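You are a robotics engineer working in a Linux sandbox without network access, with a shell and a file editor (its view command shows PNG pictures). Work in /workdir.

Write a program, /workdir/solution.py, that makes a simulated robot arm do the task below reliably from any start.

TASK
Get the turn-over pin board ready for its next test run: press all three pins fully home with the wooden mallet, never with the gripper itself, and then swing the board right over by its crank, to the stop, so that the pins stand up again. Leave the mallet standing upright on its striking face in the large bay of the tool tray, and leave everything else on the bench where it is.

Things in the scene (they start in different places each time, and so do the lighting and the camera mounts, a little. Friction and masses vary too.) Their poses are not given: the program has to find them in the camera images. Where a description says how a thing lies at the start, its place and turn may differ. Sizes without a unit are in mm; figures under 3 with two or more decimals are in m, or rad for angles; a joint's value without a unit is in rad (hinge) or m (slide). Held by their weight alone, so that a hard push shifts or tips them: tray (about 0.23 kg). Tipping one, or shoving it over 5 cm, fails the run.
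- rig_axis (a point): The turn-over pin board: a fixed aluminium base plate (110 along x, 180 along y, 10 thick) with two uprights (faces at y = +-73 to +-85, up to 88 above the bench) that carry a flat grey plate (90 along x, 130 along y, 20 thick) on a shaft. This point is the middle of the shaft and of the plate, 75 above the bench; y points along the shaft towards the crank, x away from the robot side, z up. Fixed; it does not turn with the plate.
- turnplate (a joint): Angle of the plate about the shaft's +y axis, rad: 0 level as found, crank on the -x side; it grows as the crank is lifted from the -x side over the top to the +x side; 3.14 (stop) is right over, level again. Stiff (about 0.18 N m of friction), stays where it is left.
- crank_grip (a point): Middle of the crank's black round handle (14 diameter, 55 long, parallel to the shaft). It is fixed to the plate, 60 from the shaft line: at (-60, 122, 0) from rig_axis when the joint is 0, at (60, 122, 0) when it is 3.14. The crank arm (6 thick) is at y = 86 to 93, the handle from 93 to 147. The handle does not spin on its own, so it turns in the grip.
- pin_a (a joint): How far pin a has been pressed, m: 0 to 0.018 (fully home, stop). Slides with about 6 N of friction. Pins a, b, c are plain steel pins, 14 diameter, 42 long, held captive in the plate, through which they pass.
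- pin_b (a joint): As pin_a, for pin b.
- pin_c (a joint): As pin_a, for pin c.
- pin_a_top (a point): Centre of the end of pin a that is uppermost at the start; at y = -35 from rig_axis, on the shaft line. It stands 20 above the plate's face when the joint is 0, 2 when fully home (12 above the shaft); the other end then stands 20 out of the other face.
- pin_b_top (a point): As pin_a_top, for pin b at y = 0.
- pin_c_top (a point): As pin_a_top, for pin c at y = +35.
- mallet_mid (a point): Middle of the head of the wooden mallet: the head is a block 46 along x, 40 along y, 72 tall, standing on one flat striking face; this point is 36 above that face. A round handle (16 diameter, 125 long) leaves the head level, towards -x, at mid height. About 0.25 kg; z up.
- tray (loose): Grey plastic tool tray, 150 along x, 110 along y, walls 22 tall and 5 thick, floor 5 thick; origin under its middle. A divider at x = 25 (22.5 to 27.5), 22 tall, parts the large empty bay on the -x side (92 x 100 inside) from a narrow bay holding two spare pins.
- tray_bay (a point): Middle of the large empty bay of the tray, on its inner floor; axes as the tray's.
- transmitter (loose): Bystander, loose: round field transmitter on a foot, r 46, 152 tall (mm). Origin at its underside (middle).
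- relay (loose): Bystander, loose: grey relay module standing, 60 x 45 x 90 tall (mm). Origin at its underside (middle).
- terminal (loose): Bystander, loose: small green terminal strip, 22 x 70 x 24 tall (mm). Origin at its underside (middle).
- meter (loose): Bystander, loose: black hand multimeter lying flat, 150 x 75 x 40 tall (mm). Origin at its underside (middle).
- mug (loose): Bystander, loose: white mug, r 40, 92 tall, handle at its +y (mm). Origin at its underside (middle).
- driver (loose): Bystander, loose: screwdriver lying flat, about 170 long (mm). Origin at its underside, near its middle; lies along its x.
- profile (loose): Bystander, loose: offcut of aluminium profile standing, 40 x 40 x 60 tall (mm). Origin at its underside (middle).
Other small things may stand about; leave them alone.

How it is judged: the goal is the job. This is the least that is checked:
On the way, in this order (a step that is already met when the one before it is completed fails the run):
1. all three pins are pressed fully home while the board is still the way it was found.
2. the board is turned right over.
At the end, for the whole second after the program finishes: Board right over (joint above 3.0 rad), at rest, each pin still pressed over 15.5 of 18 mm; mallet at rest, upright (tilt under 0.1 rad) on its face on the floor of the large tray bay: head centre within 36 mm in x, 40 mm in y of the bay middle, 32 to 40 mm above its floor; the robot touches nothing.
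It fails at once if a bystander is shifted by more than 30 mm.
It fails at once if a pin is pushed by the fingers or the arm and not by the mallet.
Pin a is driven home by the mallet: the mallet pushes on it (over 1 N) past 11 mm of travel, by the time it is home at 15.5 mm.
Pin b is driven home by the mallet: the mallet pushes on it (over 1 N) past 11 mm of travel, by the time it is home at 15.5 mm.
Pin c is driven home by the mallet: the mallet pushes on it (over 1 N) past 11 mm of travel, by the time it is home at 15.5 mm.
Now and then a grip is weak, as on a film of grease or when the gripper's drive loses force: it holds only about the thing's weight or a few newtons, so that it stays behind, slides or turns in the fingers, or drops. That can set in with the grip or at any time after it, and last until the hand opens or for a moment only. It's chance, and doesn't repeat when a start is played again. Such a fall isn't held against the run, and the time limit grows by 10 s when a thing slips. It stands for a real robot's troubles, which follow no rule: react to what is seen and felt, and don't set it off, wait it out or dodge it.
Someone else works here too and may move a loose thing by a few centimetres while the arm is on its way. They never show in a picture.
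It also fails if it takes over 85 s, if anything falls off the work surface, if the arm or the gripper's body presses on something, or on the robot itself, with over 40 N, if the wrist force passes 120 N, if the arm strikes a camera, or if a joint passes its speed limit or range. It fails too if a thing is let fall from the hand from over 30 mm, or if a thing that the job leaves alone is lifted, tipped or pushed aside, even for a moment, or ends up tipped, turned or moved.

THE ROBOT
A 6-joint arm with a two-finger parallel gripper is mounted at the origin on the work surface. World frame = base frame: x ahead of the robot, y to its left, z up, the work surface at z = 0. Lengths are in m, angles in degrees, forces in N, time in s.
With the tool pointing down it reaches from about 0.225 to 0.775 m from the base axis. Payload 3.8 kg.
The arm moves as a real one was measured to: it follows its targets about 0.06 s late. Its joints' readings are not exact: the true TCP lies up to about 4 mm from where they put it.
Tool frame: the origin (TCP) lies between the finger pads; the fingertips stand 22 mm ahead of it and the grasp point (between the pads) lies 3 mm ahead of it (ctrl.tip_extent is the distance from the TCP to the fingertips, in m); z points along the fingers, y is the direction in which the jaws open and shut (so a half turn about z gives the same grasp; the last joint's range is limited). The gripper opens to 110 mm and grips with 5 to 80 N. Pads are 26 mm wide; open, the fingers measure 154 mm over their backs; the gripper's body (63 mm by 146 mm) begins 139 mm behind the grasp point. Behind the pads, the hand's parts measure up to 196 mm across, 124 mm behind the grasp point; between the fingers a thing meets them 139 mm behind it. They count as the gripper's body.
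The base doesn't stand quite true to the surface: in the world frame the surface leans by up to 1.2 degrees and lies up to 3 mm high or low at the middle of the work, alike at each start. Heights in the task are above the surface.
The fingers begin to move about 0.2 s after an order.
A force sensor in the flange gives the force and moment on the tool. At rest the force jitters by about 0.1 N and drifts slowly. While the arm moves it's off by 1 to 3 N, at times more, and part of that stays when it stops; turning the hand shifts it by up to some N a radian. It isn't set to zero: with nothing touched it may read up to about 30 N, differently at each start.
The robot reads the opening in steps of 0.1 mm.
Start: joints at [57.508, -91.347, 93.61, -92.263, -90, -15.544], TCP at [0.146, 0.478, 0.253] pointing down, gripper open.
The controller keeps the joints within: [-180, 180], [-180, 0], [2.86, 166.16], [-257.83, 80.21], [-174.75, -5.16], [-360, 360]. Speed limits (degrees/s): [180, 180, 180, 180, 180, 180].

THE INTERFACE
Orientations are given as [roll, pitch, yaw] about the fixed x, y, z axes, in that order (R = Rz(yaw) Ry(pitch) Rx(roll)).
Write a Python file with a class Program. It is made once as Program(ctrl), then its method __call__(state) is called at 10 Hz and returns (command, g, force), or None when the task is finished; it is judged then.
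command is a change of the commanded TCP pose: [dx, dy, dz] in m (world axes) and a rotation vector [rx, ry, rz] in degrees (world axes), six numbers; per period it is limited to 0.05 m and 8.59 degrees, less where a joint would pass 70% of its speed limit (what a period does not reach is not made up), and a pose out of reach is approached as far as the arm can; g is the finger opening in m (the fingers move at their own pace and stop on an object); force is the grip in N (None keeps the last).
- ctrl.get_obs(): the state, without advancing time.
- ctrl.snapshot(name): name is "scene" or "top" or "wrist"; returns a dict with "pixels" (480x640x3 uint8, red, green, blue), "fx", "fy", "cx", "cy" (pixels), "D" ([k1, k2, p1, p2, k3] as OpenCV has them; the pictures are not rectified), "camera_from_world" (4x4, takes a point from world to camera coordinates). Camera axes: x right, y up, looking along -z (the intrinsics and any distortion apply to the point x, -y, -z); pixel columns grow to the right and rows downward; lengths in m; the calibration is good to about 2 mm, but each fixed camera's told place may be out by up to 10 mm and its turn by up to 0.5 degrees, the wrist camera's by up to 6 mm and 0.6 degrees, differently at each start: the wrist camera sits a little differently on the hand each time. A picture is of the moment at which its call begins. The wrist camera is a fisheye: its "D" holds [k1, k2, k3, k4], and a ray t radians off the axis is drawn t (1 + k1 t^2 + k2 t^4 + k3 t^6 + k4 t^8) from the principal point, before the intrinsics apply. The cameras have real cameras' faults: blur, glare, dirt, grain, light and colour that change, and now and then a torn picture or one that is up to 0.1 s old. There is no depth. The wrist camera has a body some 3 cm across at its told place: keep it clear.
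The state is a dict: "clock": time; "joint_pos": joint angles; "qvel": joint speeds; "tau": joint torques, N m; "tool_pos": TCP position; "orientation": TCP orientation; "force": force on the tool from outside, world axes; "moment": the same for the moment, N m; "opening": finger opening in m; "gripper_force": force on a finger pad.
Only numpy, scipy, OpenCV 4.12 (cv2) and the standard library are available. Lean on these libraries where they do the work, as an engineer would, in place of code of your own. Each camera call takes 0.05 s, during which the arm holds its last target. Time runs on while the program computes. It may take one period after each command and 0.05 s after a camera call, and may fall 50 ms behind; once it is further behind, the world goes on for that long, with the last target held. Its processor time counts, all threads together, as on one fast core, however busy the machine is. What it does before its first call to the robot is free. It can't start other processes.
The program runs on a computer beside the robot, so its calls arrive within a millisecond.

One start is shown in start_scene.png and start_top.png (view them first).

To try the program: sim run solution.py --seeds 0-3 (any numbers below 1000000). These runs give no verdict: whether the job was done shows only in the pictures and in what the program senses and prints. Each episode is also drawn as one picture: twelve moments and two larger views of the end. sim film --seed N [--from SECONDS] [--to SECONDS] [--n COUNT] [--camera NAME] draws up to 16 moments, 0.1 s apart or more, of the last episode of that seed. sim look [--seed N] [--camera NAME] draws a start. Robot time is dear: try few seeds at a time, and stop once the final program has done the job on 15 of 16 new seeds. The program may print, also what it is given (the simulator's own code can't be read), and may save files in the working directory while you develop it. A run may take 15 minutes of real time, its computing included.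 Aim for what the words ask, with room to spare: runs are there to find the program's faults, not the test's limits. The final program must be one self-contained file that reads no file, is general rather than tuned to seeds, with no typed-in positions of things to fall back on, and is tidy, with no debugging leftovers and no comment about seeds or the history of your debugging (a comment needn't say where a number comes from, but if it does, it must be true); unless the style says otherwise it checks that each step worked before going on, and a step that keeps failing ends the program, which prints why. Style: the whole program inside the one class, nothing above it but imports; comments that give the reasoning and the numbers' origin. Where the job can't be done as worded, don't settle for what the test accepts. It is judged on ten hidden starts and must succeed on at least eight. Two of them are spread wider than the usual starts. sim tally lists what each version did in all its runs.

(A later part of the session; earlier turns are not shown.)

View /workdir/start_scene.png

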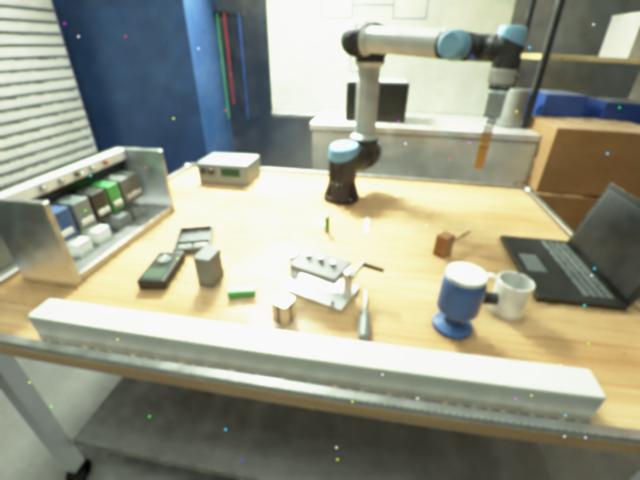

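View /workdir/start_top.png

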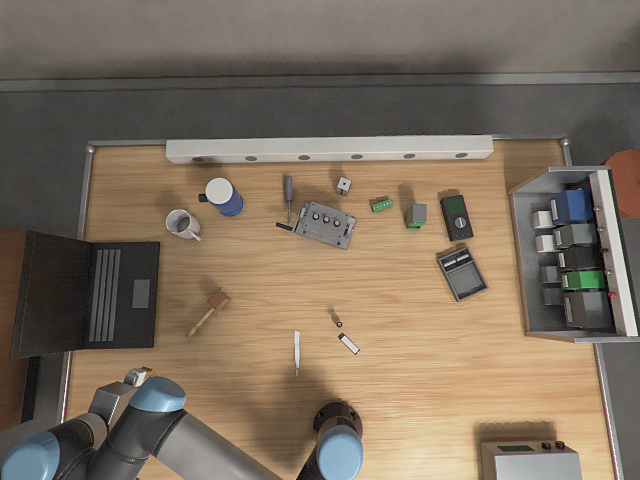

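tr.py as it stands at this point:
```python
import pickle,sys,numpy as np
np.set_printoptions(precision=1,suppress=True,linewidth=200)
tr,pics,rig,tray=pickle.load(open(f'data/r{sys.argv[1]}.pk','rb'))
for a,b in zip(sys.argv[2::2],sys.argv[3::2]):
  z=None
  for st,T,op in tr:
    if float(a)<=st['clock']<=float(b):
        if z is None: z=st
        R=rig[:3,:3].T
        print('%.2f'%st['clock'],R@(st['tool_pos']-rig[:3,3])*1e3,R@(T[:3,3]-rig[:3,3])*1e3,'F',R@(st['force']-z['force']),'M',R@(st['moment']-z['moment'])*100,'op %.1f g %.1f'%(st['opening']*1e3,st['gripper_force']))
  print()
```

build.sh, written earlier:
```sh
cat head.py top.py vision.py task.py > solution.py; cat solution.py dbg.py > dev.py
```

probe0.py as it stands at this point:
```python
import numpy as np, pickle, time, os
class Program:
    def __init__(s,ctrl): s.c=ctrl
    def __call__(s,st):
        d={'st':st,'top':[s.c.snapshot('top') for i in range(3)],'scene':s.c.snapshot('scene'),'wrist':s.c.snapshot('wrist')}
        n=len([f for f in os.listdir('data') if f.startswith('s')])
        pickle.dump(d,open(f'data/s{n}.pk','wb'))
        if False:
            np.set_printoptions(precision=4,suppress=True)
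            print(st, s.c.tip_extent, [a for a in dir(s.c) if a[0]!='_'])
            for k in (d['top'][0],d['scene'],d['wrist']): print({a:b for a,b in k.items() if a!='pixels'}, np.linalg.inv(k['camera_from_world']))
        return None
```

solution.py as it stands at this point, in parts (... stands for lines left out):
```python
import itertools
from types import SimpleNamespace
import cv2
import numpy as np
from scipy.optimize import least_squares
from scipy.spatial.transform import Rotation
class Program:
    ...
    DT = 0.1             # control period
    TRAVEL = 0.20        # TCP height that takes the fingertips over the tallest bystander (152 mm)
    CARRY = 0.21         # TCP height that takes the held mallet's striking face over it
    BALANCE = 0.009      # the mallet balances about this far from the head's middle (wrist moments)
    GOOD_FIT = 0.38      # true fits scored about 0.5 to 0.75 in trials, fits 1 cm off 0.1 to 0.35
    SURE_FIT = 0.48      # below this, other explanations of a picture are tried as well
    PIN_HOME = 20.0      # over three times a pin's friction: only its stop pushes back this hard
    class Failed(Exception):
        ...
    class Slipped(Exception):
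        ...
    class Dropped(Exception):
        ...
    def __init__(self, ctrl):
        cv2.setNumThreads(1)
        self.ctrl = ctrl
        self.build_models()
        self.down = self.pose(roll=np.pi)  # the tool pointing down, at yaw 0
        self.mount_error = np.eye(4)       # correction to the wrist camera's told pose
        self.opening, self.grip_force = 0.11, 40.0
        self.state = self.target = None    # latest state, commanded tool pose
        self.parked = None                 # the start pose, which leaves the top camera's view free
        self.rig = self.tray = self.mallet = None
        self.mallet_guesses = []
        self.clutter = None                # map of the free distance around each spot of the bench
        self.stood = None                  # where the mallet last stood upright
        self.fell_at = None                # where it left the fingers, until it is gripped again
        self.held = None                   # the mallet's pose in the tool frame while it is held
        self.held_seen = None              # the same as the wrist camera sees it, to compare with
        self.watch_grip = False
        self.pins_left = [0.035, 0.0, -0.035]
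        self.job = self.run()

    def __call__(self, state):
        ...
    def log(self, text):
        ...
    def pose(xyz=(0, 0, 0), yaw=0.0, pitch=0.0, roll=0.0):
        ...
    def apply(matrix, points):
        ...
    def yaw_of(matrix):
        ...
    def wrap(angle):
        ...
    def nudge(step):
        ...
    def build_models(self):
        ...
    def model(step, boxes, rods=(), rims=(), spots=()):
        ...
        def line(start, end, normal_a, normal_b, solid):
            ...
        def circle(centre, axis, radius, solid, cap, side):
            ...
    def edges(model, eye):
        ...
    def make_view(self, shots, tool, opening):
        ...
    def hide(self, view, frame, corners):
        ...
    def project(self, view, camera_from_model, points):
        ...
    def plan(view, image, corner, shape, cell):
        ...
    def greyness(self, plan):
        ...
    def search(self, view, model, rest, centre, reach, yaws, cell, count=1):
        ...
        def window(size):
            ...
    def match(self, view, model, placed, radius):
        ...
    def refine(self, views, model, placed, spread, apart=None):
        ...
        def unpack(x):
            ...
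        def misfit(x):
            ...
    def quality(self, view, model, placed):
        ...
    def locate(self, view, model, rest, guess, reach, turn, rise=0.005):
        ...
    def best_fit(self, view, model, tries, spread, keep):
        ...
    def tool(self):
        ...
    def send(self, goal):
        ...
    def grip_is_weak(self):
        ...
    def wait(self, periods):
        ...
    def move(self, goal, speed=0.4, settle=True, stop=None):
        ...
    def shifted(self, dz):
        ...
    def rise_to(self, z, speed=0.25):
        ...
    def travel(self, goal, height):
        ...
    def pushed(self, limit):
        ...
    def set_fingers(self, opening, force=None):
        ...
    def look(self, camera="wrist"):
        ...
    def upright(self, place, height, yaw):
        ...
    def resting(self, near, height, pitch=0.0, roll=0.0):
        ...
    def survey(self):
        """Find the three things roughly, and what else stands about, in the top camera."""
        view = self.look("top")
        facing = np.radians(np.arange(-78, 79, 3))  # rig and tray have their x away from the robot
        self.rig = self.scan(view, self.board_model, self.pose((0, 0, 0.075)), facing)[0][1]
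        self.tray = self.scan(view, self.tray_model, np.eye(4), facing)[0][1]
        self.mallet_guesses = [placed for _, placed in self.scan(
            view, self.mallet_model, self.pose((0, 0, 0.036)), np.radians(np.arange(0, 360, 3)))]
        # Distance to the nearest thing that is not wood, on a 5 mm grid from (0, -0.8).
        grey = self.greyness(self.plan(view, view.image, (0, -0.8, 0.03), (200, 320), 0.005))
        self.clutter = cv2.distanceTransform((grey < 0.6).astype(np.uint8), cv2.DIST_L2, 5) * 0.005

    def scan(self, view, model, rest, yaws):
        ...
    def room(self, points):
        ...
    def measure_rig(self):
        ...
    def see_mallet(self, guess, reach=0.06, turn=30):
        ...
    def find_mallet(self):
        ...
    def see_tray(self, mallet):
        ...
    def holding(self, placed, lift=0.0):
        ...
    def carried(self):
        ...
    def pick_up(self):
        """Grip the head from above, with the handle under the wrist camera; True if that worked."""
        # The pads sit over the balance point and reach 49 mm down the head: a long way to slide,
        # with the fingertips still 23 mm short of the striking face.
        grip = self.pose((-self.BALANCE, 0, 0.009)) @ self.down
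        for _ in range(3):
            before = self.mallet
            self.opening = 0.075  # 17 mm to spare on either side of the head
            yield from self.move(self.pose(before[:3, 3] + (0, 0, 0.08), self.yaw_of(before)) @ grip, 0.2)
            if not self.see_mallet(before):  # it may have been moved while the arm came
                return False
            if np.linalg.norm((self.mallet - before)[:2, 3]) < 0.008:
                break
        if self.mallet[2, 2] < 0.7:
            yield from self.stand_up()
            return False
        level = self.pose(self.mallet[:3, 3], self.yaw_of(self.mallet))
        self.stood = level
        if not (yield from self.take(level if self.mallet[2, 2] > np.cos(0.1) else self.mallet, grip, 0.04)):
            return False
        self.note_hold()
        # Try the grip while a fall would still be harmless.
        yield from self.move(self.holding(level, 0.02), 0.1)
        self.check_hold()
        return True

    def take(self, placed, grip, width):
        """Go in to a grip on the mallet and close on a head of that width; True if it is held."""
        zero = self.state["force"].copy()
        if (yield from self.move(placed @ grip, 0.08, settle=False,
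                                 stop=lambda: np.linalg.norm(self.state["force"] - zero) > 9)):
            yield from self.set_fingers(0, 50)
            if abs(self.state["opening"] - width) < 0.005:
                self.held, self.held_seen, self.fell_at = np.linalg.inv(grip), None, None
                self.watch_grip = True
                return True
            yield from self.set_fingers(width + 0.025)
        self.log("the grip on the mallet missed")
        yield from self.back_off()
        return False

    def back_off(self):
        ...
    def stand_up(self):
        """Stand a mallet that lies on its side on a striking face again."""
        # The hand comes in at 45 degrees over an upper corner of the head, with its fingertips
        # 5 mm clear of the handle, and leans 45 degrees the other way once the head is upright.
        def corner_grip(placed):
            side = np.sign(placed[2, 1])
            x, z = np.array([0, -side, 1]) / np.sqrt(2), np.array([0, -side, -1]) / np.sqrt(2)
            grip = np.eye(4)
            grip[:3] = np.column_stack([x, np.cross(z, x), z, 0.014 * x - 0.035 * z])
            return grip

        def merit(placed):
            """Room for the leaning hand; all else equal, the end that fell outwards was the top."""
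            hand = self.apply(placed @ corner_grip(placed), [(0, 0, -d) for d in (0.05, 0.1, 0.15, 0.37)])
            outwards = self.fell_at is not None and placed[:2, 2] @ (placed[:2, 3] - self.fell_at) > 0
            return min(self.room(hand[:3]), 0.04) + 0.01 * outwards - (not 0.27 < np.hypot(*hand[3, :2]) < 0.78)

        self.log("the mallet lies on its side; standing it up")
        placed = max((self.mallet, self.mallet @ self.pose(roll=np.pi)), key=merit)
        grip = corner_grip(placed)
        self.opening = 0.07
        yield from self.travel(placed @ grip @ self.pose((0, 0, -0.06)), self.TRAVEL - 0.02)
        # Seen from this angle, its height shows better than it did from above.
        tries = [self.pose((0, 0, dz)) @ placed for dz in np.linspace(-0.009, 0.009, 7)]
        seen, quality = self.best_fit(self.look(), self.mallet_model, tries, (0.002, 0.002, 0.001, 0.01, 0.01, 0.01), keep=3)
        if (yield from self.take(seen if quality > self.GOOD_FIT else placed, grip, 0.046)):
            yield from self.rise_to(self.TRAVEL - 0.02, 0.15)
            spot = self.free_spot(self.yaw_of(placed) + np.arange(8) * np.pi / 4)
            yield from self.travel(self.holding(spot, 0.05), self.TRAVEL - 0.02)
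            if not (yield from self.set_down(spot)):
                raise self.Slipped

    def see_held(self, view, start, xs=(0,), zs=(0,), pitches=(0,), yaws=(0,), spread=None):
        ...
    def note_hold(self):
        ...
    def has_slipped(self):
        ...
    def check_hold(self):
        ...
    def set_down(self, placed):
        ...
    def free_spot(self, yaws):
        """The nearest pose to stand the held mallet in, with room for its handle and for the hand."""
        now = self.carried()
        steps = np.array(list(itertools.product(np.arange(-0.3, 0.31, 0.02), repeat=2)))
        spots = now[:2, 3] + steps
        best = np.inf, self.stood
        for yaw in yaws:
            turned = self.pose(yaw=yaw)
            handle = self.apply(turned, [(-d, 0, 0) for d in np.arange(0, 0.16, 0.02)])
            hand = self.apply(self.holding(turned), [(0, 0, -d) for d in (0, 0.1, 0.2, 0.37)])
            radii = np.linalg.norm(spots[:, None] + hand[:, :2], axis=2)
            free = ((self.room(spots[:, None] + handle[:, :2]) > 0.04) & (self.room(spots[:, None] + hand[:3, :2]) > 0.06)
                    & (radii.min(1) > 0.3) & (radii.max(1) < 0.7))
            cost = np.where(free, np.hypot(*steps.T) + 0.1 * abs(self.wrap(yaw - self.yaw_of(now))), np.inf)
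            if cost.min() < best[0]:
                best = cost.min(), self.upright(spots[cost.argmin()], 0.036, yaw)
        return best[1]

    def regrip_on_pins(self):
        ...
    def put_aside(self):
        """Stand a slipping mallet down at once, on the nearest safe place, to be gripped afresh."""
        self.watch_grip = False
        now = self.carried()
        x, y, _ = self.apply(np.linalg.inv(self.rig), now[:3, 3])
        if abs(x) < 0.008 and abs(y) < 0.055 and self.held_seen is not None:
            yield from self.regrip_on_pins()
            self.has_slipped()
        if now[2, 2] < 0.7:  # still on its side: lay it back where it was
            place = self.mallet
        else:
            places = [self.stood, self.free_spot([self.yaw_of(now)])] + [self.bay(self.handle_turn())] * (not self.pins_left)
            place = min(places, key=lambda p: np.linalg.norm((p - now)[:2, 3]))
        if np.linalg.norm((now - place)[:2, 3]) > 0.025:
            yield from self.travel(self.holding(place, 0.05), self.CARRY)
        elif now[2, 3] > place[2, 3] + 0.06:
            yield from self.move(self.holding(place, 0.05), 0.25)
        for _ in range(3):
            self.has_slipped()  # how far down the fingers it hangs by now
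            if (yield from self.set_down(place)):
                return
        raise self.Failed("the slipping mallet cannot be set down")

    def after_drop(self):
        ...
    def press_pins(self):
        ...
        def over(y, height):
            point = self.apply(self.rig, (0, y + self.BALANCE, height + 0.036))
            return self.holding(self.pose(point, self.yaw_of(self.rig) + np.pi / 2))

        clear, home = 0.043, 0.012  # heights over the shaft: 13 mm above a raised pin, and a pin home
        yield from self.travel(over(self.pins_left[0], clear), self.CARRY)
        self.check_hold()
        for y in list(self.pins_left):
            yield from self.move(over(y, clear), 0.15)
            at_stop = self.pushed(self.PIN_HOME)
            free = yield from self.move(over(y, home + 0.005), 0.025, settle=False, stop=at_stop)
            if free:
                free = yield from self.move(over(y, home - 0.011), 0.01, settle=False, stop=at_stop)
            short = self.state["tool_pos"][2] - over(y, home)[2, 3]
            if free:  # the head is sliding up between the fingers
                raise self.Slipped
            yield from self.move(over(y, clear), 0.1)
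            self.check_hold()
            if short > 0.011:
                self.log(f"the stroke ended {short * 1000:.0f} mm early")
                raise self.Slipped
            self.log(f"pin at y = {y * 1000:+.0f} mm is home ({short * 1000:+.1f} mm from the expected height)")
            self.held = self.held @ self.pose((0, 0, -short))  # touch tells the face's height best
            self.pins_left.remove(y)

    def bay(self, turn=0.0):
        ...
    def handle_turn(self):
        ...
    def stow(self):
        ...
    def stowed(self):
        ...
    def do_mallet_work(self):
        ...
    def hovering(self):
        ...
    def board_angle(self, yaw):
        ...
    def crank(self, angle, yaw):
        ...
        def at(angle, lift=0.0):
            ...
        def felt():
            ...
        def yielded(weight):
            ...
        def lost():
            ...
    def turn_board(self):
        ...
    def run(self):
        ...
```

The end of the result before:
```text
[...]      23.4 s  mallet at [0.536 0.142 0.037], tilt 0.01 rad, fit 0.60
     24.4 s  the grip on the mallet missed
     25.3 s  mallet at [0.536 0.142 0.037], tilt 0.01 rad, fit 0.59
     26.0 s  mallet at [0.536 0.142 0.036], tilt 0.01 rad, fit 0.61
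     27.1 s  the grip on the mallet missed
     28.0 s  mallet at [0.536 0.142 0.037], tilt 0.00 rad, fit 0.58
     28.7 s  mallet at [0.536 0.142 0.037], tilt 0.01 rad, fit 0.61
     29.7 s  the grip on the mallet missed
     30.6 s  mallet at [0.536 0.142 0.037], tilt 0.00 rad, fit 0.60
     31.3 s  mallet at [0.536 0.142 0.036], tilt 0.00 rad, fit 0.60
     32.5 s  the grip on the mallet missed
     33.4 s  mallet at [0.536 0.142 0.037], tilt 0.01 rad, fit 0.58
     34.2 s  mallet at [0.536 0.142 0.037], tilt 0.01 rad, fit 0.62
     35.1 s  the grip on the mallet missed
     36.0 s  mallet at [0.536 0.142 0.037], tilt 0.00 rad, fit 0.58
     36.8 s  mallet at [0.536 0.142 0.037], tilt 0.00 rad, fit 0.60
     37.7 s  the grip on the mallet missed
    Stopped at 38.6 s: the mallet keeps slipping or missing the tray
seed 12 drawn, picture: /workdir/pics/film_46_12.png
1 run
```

View /workdir/pics/film_46_12.png

```bash
cd /workdir; python3 tr.py 345027 15.8 24.2 | cut -c1-140; sim film --seed 4 --from 15 --to 28 --n 16 --camera scene
```

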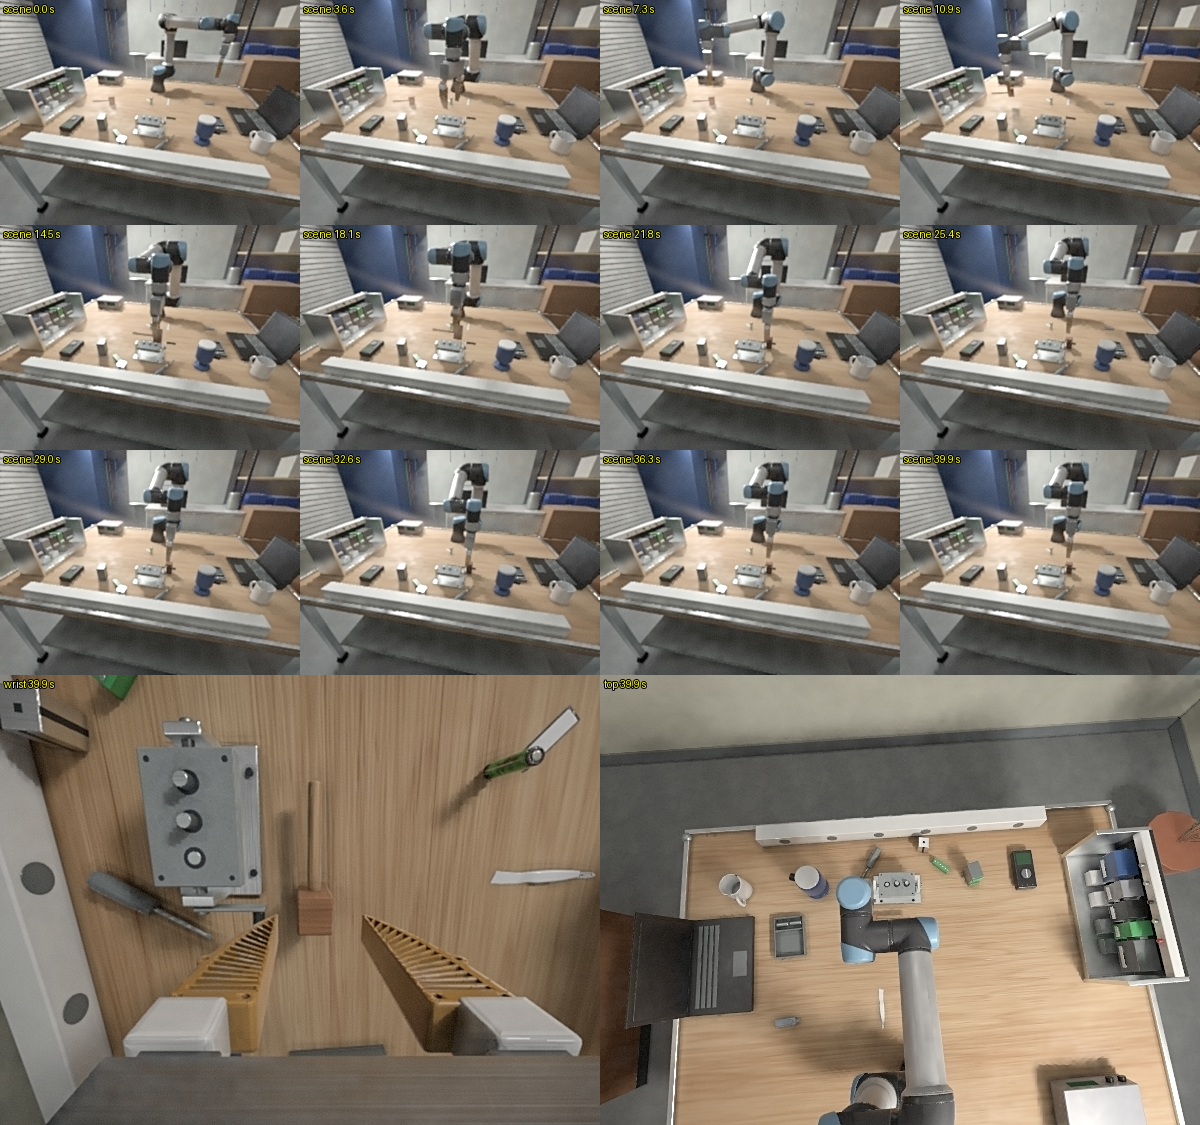

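```text
15.81 [-0.1 35.1 63.6] [-0.1 35.1 61.1] F [0. 0. 0.] M [0. 0. 0.] op 38.0 g 50.0
15.91 [-0.1 35.1 61.8] [-0.1 35.1 60.2] F [ 0.2  0.2 -0.3] M [  1.6 -15.2   0.4] op 38.0 g 50.0
16.01 [-0.  35.1 61.1] [-0.1 35.1 59.2] F [-1.3  0.4  6.3] M [ 0.2 46.   0.2] op 38.0 g 50.0
16.11 [ 0.2 35.1 60.8] [-0.1 35.1 58.3] F [-3.1  0.2 13.5] M [ -0.1 113.6   1.7] op 38.0 g 50.0
16.21 [ 0.3 35.1 60.5] [-0.2 35.  68.2] F [-5.6  0.  21.3] M [ -1.  206.5   0.7] op 38.0 g 50.0
16.31 [-0.4 35.1 62.9] [-0.2 35.  78.1] F [ 0.9 -0.6 -7.7] M [-11.3 -31.5  -0.3] op 38.0 g 50.0
16.41 [-0.4 35.  72.1] [-0.2 35.  78.1] F [ 2.2  0.  -6.5] M [-12.8 -50.8  -1.6] op 38.0 g 50.0
16.51 [ 0.  35.  78.2] [-0.2 35.  78.1] F [ 1.8  0.1 -5. ] M [-11.7 -54.3   0.1] op 38.0 g 50.0
16.61 [-0.3 35.1 77.9] [-0.2 35.  78.1] F [ 1.5 -0.1 -6.2] M [-12.3 -49.2   1. ] op 38.0 g 50.0
16.71 [-0.2 35.  78.1] [-0.2 35.  78.1] F [ 1.6 -0.6 -2.7] M [-13.4 -49.5  -1.8] op 46.5 g 0.0
16.81 [-0.2 35.  78.1] [-0.2 35.  78.1] F [ 1.7 -0.5 -3. ] M [-12.7 -47.6  -1.4] op 47.8 g 0.0
16.91 [-0.2 35.  78.1] [-0.2 35.  78.1] F [ 1.3 -0.1 -2.9] M [-12.8 -49.4  -1.2] op 48.0 g 0.0
17.01 [-0.2 35.  78.1] [-0.2 35.  78.1] F [ 1.7 -0.4 -2.9] M [-12.7 -44.9  -0.2] op 37.8 g 49.9
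17.11 [-0.2 35.  78.1] [-0.2 35.  78.1] F [ 1.6 -0.4 -2.7] M [-10.7 -43.5  -2.1] op 37.8 g 49.9
17.21 [-0.2 35.  78.1] [-0.2 35.  78.1] F [ 1.6 -0.3 -2.5] M [-11.7 -44.1  -0.4] op 37.8 g 49.9
17.31 [-0.2 35.  78.1] [-0.3 35.1 84.5] F [ 1.6 -0.  -2.7] M [-12.  -43.1   0.2] op 37.8 g 49.9
17.77 [-0.6 35.1 80.4] [-0.4 35.2 97.2] F [ 0.6 -0.7 -7.4] M [-11.6 -44.6  -0.5] op 37.8 g 49.9
17.87 [-0.7 35.1 89.3] [ -0.7  35.3 116.3] F [ 0.5 -0.6 -6.8] M [-11.7 -46.5   0.3] op 37.8 g 49.9
17.97 [ -0.8  35.2 104.9] [ -0.8  35.4 129. ] F [ 2.9 -0.6 -4.9] M [-12.6 -48.1  -0.5] op 37.8 g 49.9
18.07 [ -0.6  35.3 121.8] [ -0.9  35.4 135.4] F [ 1.  -0.2 -5.4] M [-12.2 -53.3  -0.1] op 37.8 g 49.9
18.17 [ -0.7  35.4 131.8] [-14.2  39.1 135.2] F [ 2.2 -0.7 -5.6] M [-11.6 -49.4  -0.1] op 37.8 g 49.9
18.27 [ -6.6  36.9 135. ] [-39.9  46.1 134.8] F [ 4.2 -0.7 -5.6] M [-20.4 -70.   -1.3] op 37.8 g 49.9
18.37 [-25.5  42.  134.5] [-73.3  55.9 134.4] F [ 4.2  0.1 -6.4] M [-16.5 -64.9   0. ] op 37.8 g 49.9
18.47 [-54.7  50.4 134.3] [-97.7  66.2 134. ] F [ 3.1  0.1 -5.3] M [-20.6 -56.8  -0.7] op 37.8 g 49.9
18.57 [-84.3  60.6 134.1] [-113.1   77.5  133.7] F [ 0.2 -1.3 -4.4] M [-16.1 -30.4   1.4] op 37.8 g 49.9
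18.67 [-104.8   71.3  133.8] [-120.    85.6  133.6] F [ 1.2 -0.5 -6.4] M [-20.8 -30.8   1.7] op 37.8 g 49.9
18.77 [-116.4   81.2  133.6] [-123.    89.7  133.5] F [ 1.1  0.1 -5.3] M [-19.4 -33.3   1.9] op 37.8 g 49.9
18.87 [-121.6   87.5  133.4] [-122.9   89.6  124.1] F [ 1.5 -0.1 -5.5] M [-20.6 -39.4   2.1] op 37.8 g 49.9
18.97 [-122.8   89.7  129.5] [-122.7   89.5  105.1] F [ 2.2  0.5 -3.9] M [-19.4 -41.6   2.1] op 37.8 g 49.9
19.07 [-122.5   89.6  115.8] [-122.4   89.4   86.2] F [ 1.9 -0.1 -4.3] M [-26.4 -51.1   1.8] op 37.8 g 49.9
19.17 [-122.6   89.4   96.4] [-122.2   89.3   67.2] F [ 1.   0.4 -6.3] M [-29.5 -45.8  -0.2] op 37.8 g 49.9
19.27 [-122.4   89.3   77.4] [-122.    89.1   48.3] F [ 1.8 -1.  -6.6] M [-28.4 -47.2   0.2] op 37.8 g 49.9
19.37 [-122.2   89.2   58.5] [-121.9   89.1   38.8] F [ 2.2 -0.3 -5.4] M [-27.8 -49.2  -0.3] op 37.8 g 49.9
19.47 [-122.5   89.1   43.4] [-121.9   89.1   38.8] F [ 1.8 -0.1 -6.4] M [-30.9 -42.8   1.2] op 37.8 g 49.9
19.57 [-122.4   89.    38.1] [-121.9   89.1   38.8] F [ 1.1 -0.4 -6.2] M [-30.7 -43.1   1.6] op 37.8 g 49.9
19.67 [-122.1   89.1   38.4] [-121.8   89.1   32.5] F [ 1.6 -0.4 -5.3] M [-28.1 -47.8   0.7] op 37.8 g 49.9
19.92 [-121.8   89.    35.9] [-121.6   89.    20. ] F [ 1.7  0.2 -5.2] M [-26.7 -49.4   1.3] op 37.8 g 49.9
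20.02 [-121.6   89.    26.9] [-121.6   88.9   13.8] F [ 2.4  0.6 -4.4] M [-27.5 -48.8   0.3] op 37.8 g 49.9
20.12 [-122.    88.9   16.9] [-121.6   88.9   13.8] F [ 0.7 -0.3 -5.5] M [-28.3 -40.5   0.9] op 37.8 g 49.9
20.22 [-122.    88.9   13.2] [-121.6   88.9   13.8] F [ 1.9 -0.2 -5.7] M [-29.6 -40.3  -0.6] op 37.8 g 49.9
20.32 [-121.8   88.9   13.4] [-121.5   88.9   10. ] F [ 2.5 -0.2 -5.1] M [-29.4 -44.3  -0. ] op 37.8 g 49.9
20.42 [-121.6   88.9   11.9] [-121.5   88.9    6.2] F [ 1.9 -0.  -4.8] M [-27.2 -46.4   1.1] op 37.8 g 49.9
20.52 [-121.6   88.9    8. ] [-121.4   88.9    2.4] F [ 2.4  0.6 -4.9] M [-29.5 -44.6   0.9] op 37.8 g 49.9
20.62 [-121.7   88.9    4.2] [-121.4   88.8   -1.4] F [ 2.2 -0.6 -6. ] M [-28.8 -47.    0.3] op 37.8 g 49.9
20.72 [-121.6   88.8    0.4] [-121.3   88.8   -5.2] F [ 1.5 -0.8 -5.3] M [-28.7 -47.    1.6] op 37.8 g 49.9
20.82 [-121.6   88.8   -3.4] [-121.3   88.8   -6.4] F [ 1.8 -0.8 -5.7] M [-26.9 -45.9   2.1] op 37.8 g 49.9
20.92 [-121.7   88.8   -6.1] [-121.3   88.8   -7.5] F [ 1.3 -0.1 -5.3] M [-26.8 -43.2   1.7] op 37.8 g 49.9
21.02 [-121.5   88.8   -7.2] [-121.3   88.8   -8.7] F [ 1.6  0.2 -5.6] M [-27.5 -49.    2.3] op 37.8 g 49.9
21.12 [-121.5   88.8   -8.4] [-121.3   88.8   -9.8] F [ 1.5 -0.2 -5.1] M [-27.  -44.1   2.2] op 37.8 g 49.9
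21.22 [-121.2   88.9   -8.9] [-121.3   88.8   -9.8] F [-3.4  0.5 11.6] M [ 16.7 124.6   7.4] op 37.8 g 49.9
21.32 [-120.9   89.    -9. ] [-121.3   88.8   -9.8] F [-4.   0.4 13.9] M [ 19.8 152.3   5.7] op 37.8 g 50.0
21.42 [-120.9   89.    -8.9] [-121.3   88.8   -9.8] F [-3.6  0.7 13.2] M [ 19.5 144.4   5.8] op 37.8 g 50.0
21.52 [-121.2   88.8   -9.7] [-121.3   88.8   -9.8] F [ 1.5 -0.4 -2.3] M [-24.3 -44.3   3.7] op 55.4 g 0.0
21.62 [-121.2   88.8   -9.8] [-121.3   88.8   -9.8] F [ 2.  -0.7 -2.4] M [-23.3 -45.2   2.8] op 59.3 g 0.0
21.72 [-121.3   88.8   -9.8] [-121.3   88.5   -3.2] F [ 1.6 -0.5 -2.3] M [-23.4 -46.    1.3] op 59.7 g 0.0
21.82 [-121.5   88.6   -7.1] [-121.5   88.    10.1] F [ 1.5 -0.7 -2.5] M [-24.8 -45.8   1.9] op 59.9 g 0.0
21.92 [-121.7   88.3    2.4] [-121.6   87.5   23.5] F [ 2.6  0.3 -3.4] M [-25.7 -47.5   1.2] op 59.9 g 0.0
22.02 [-121.5   87.8   15.9] [-121.8   87.    36.8] F [ 1.8 -0.1 -2.3] M [-24.5 -49.6   2. ] op 59.9 g 0.0
22.12 [-121.6   87.3   29.4] [-121.9   86.5   50.1] F [ 1.7  0.5 -2.9] M [-26.4 -48.    0.1] op 59.9 g 0.0
22.22 [-121.8   86.8   42.7] [-122.1   86.    63.4] F [ 1.7  0.2 -2.1] M [-25.7 -49.6   1.8] op 59.9 g 0.0
22.32 [-122.    86.2   56. ] [-122.2   85.7   70.1] F [ 0.9 -1.1 -3.1] M [-25.2 -52.4   0.4] op 59.9 g 0.0
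22.42 [-121.8   85.8   66.6] [-122.2   85.7   70.1] F [ 1.7 -0.4 -2.5] M [-25.4 -47.9  -0.5] op 59.9 g 0.0
22.52 [-121.9   85.7   70.4] [-122.2   85.7   70.1] F [ 1.8 -1.  -2.6] M [-22.3 -48.5   2.9] op 59.9 g 0.0
22.62 [-122.1   85.7   70.2] [-122.1   87.9   65.1] F [ 1.7 -0.8 -3.1] M [-23.4 -49.7   2.3] op 59.9 g 0.0
22.98 [-121.9   86.5   68. ] [-121.9   92.1   55.1] F [ 2.4 -0.7 -1.8] M [-24.8 -47.4   2.3] op 59.9 g 0.0
23.07 [-121.7   89.5   60.8] [-121.8   94.3   50. ] F [ 1.4 -0.5 -0.7] M [-20.5 -48.7   1.6] op 59.9 g 0.0
23.18 [-122.    93.1   52.8] [-121.8   94.3   50. ] F [ 1.1  0.5 -2.1] M [ -6.8 -45.7   1.3] op 72.4 g 0.0
23.27 [-122.    94.4   49.8] [-121.8   94.3   50. ] F [ 1.4 -0.5 -2.3] M [ -5.7 -44.9   2. ] op 74.6 g 0.0
23.38 [-121.9   94.3   49.9] [-121.7   94.3   42.7] F [ 1.5 -0.5 -1.9] M [ -9.9 -47.8   1.4] op 74.9 g 0.0
23.70 [-121.5   94.3   47. ] [-121.7   94.3   35.5] F [ 1.9 -1.  -1.3] M [-10.8 -48.9  -0.8] op 74.9 g 0.0
23.80 [-121.7   94.3   39.6] [-121.6   94.2   28.2] F [ 1.6 -0.5 -2.4] M [-13.2 -46.5  -0.5] op 74.9 g 0.0
23.90 [-121.6   94.2   32.2] [-121.5   94.2   20.9] F [ 2.1 -0.  -1.3] M [-14.2 -46.4  -1.3] op 74.9 g 0.0
24.00 [-121.5   94.2   24.9] [-121.5   94.2   13.6] F [ 1.6 -0.6 -2.4] M [-12.2 -45.8  -0.3] op 74.9 g 0.0
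24.10 [-121.5   94.2   17.6] [-121.4   94.2    6.3] F [ 1.  -0.4 -2.4] M [-12.3 -45.9  -0.7] op 74.9 g 0.0
24.20 [-121.4   94.2   10.4] [-121.3   94.2   -1. ] F [ 1.4 -0.1 -1.6] M [-12.6 -46.9   0.4] op 74.9 g 0.0

picture: /workdir/pics/part_1_4.png
```

View /workdir/pics/part_1_4.png

```bash
cd /workdir; python3 - <<'E'
s=open('task.py').read()
s=s.replace("(grey < 0.6)","(grey < 0.35)")
s=s.replace("hand[:3, :2]) > 0.06)","hand[:3, :2]) > 0.08)")
s=s.replace("""            self.opening = 0.075  # 17 mm to spare on either side of the head
""","""            self.opening = 0.04 + self.spare
""")
s=s.replace("self.set_fingers(width + 0.025)","self.set_fingers(width + self.spare)")
s=s.replace("""        self.log("the grip on the mallet missed")
        yield from self.back_off()
""","""        self.log("the grip on the mallet missed")
        yield from self.back_off()
        self.spare = 0.014  # a finger may have met a neighbour
""")
s=s.replace("        self.opening = 0.07\n","        self.opening = 0.046 + self.spare\n")
s=s.replace("""            yield from self.move(over(y, clear), 0.1)
            self.check_hold()
            if short > 0.011:
                self.log(f"the stroke ended {short * 1000:.0f} mm early")
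                raise self.Slipped
            self.log(f"pin at y = {y * 1000:+.0f} mm is home ({short * 1000:+.1f} mm from the expected height)")
            self.held = self.held @ self.pose((0, 0, -short))  # touch tells the face's height best
            self.pins_left.remove(y)
""","""            if short < 0.011:  # a pin stuck at the top would end the stroke 18 mm early
                self.pins_left.remove(y)
            self.log(f"pin at y = {y * 1000:+.0f} mm: stop felt {short * 1000:+.1f} mm from the expected height")
            yield from self.move(over(y, clear), 0.1)
            if self.has_slipped() or y in self.pins_left:
                raise self.Slipped
            self.held = self.held @ self.pose((0, 0, -short))  # touch tells the face's height best
""")
open('task.py','w').write(s)
s=open('top.py').read()
s=s.replace("""        self.watch_grip = False
""","""        self.watch_grip = False
        self.spare = 0.028                 # how much wider than the head the fingers come down
""")
open('top.py','w').write(s)
E
sh build.sh
cat > t7.py <<'E'
import pickle,numpy as np
exec(open('solution.py').read())
ims=[]
for n in range(20):
    d=pickle.load(open(f'data/s{n}.pk','rb')); p=Program(None); p.look=lambda c:p.make_view(d['top'],None,0); p.survey()
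    c=p.clutter; im=np.zeros(c.shape+(3,),np.uint8); im[c>0]=(90,90,90); im[c>.04]=(150,150,150); im[c>.08]=(255,255,255)
    ims.append(cv2.resize(im[::-1,::-1],None,fx=1.4,fy=1.4)); print(np.degrees(p.handle_turn()),end=' ')
cv2.imwrite('m.png',np.vstack([np.hstack(ims[i:i+4]) for i in range(0,20,4)]))
E
python3 t7.py
```

View /workdir/m.png

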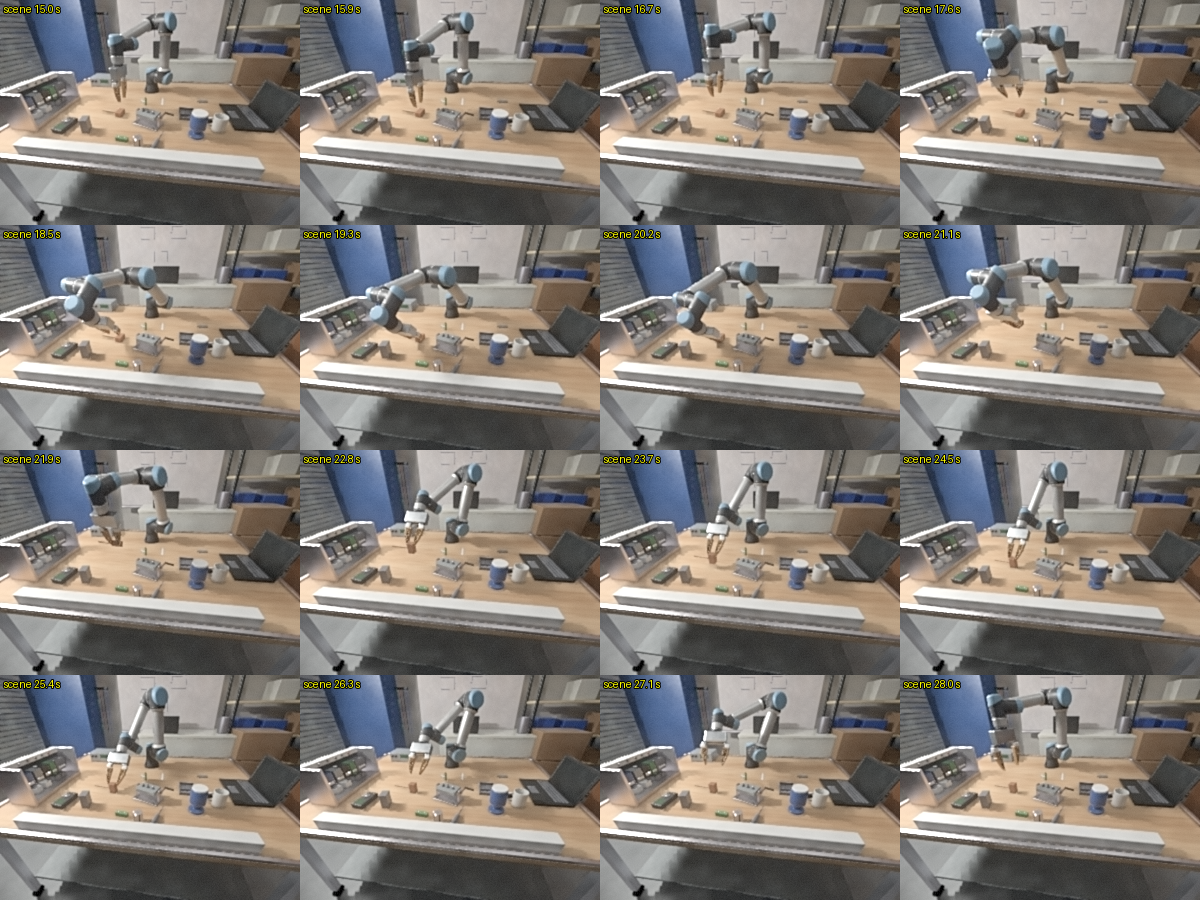

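```text
0.0 0.0 0.0 0.0 0.0 0.0 0.0 0.0 0.0 0.0 0.0 -29.999999999999996 0.0 0.0 0.0 0.0 0.0 0.0 -29.999999999999996 0.0
```

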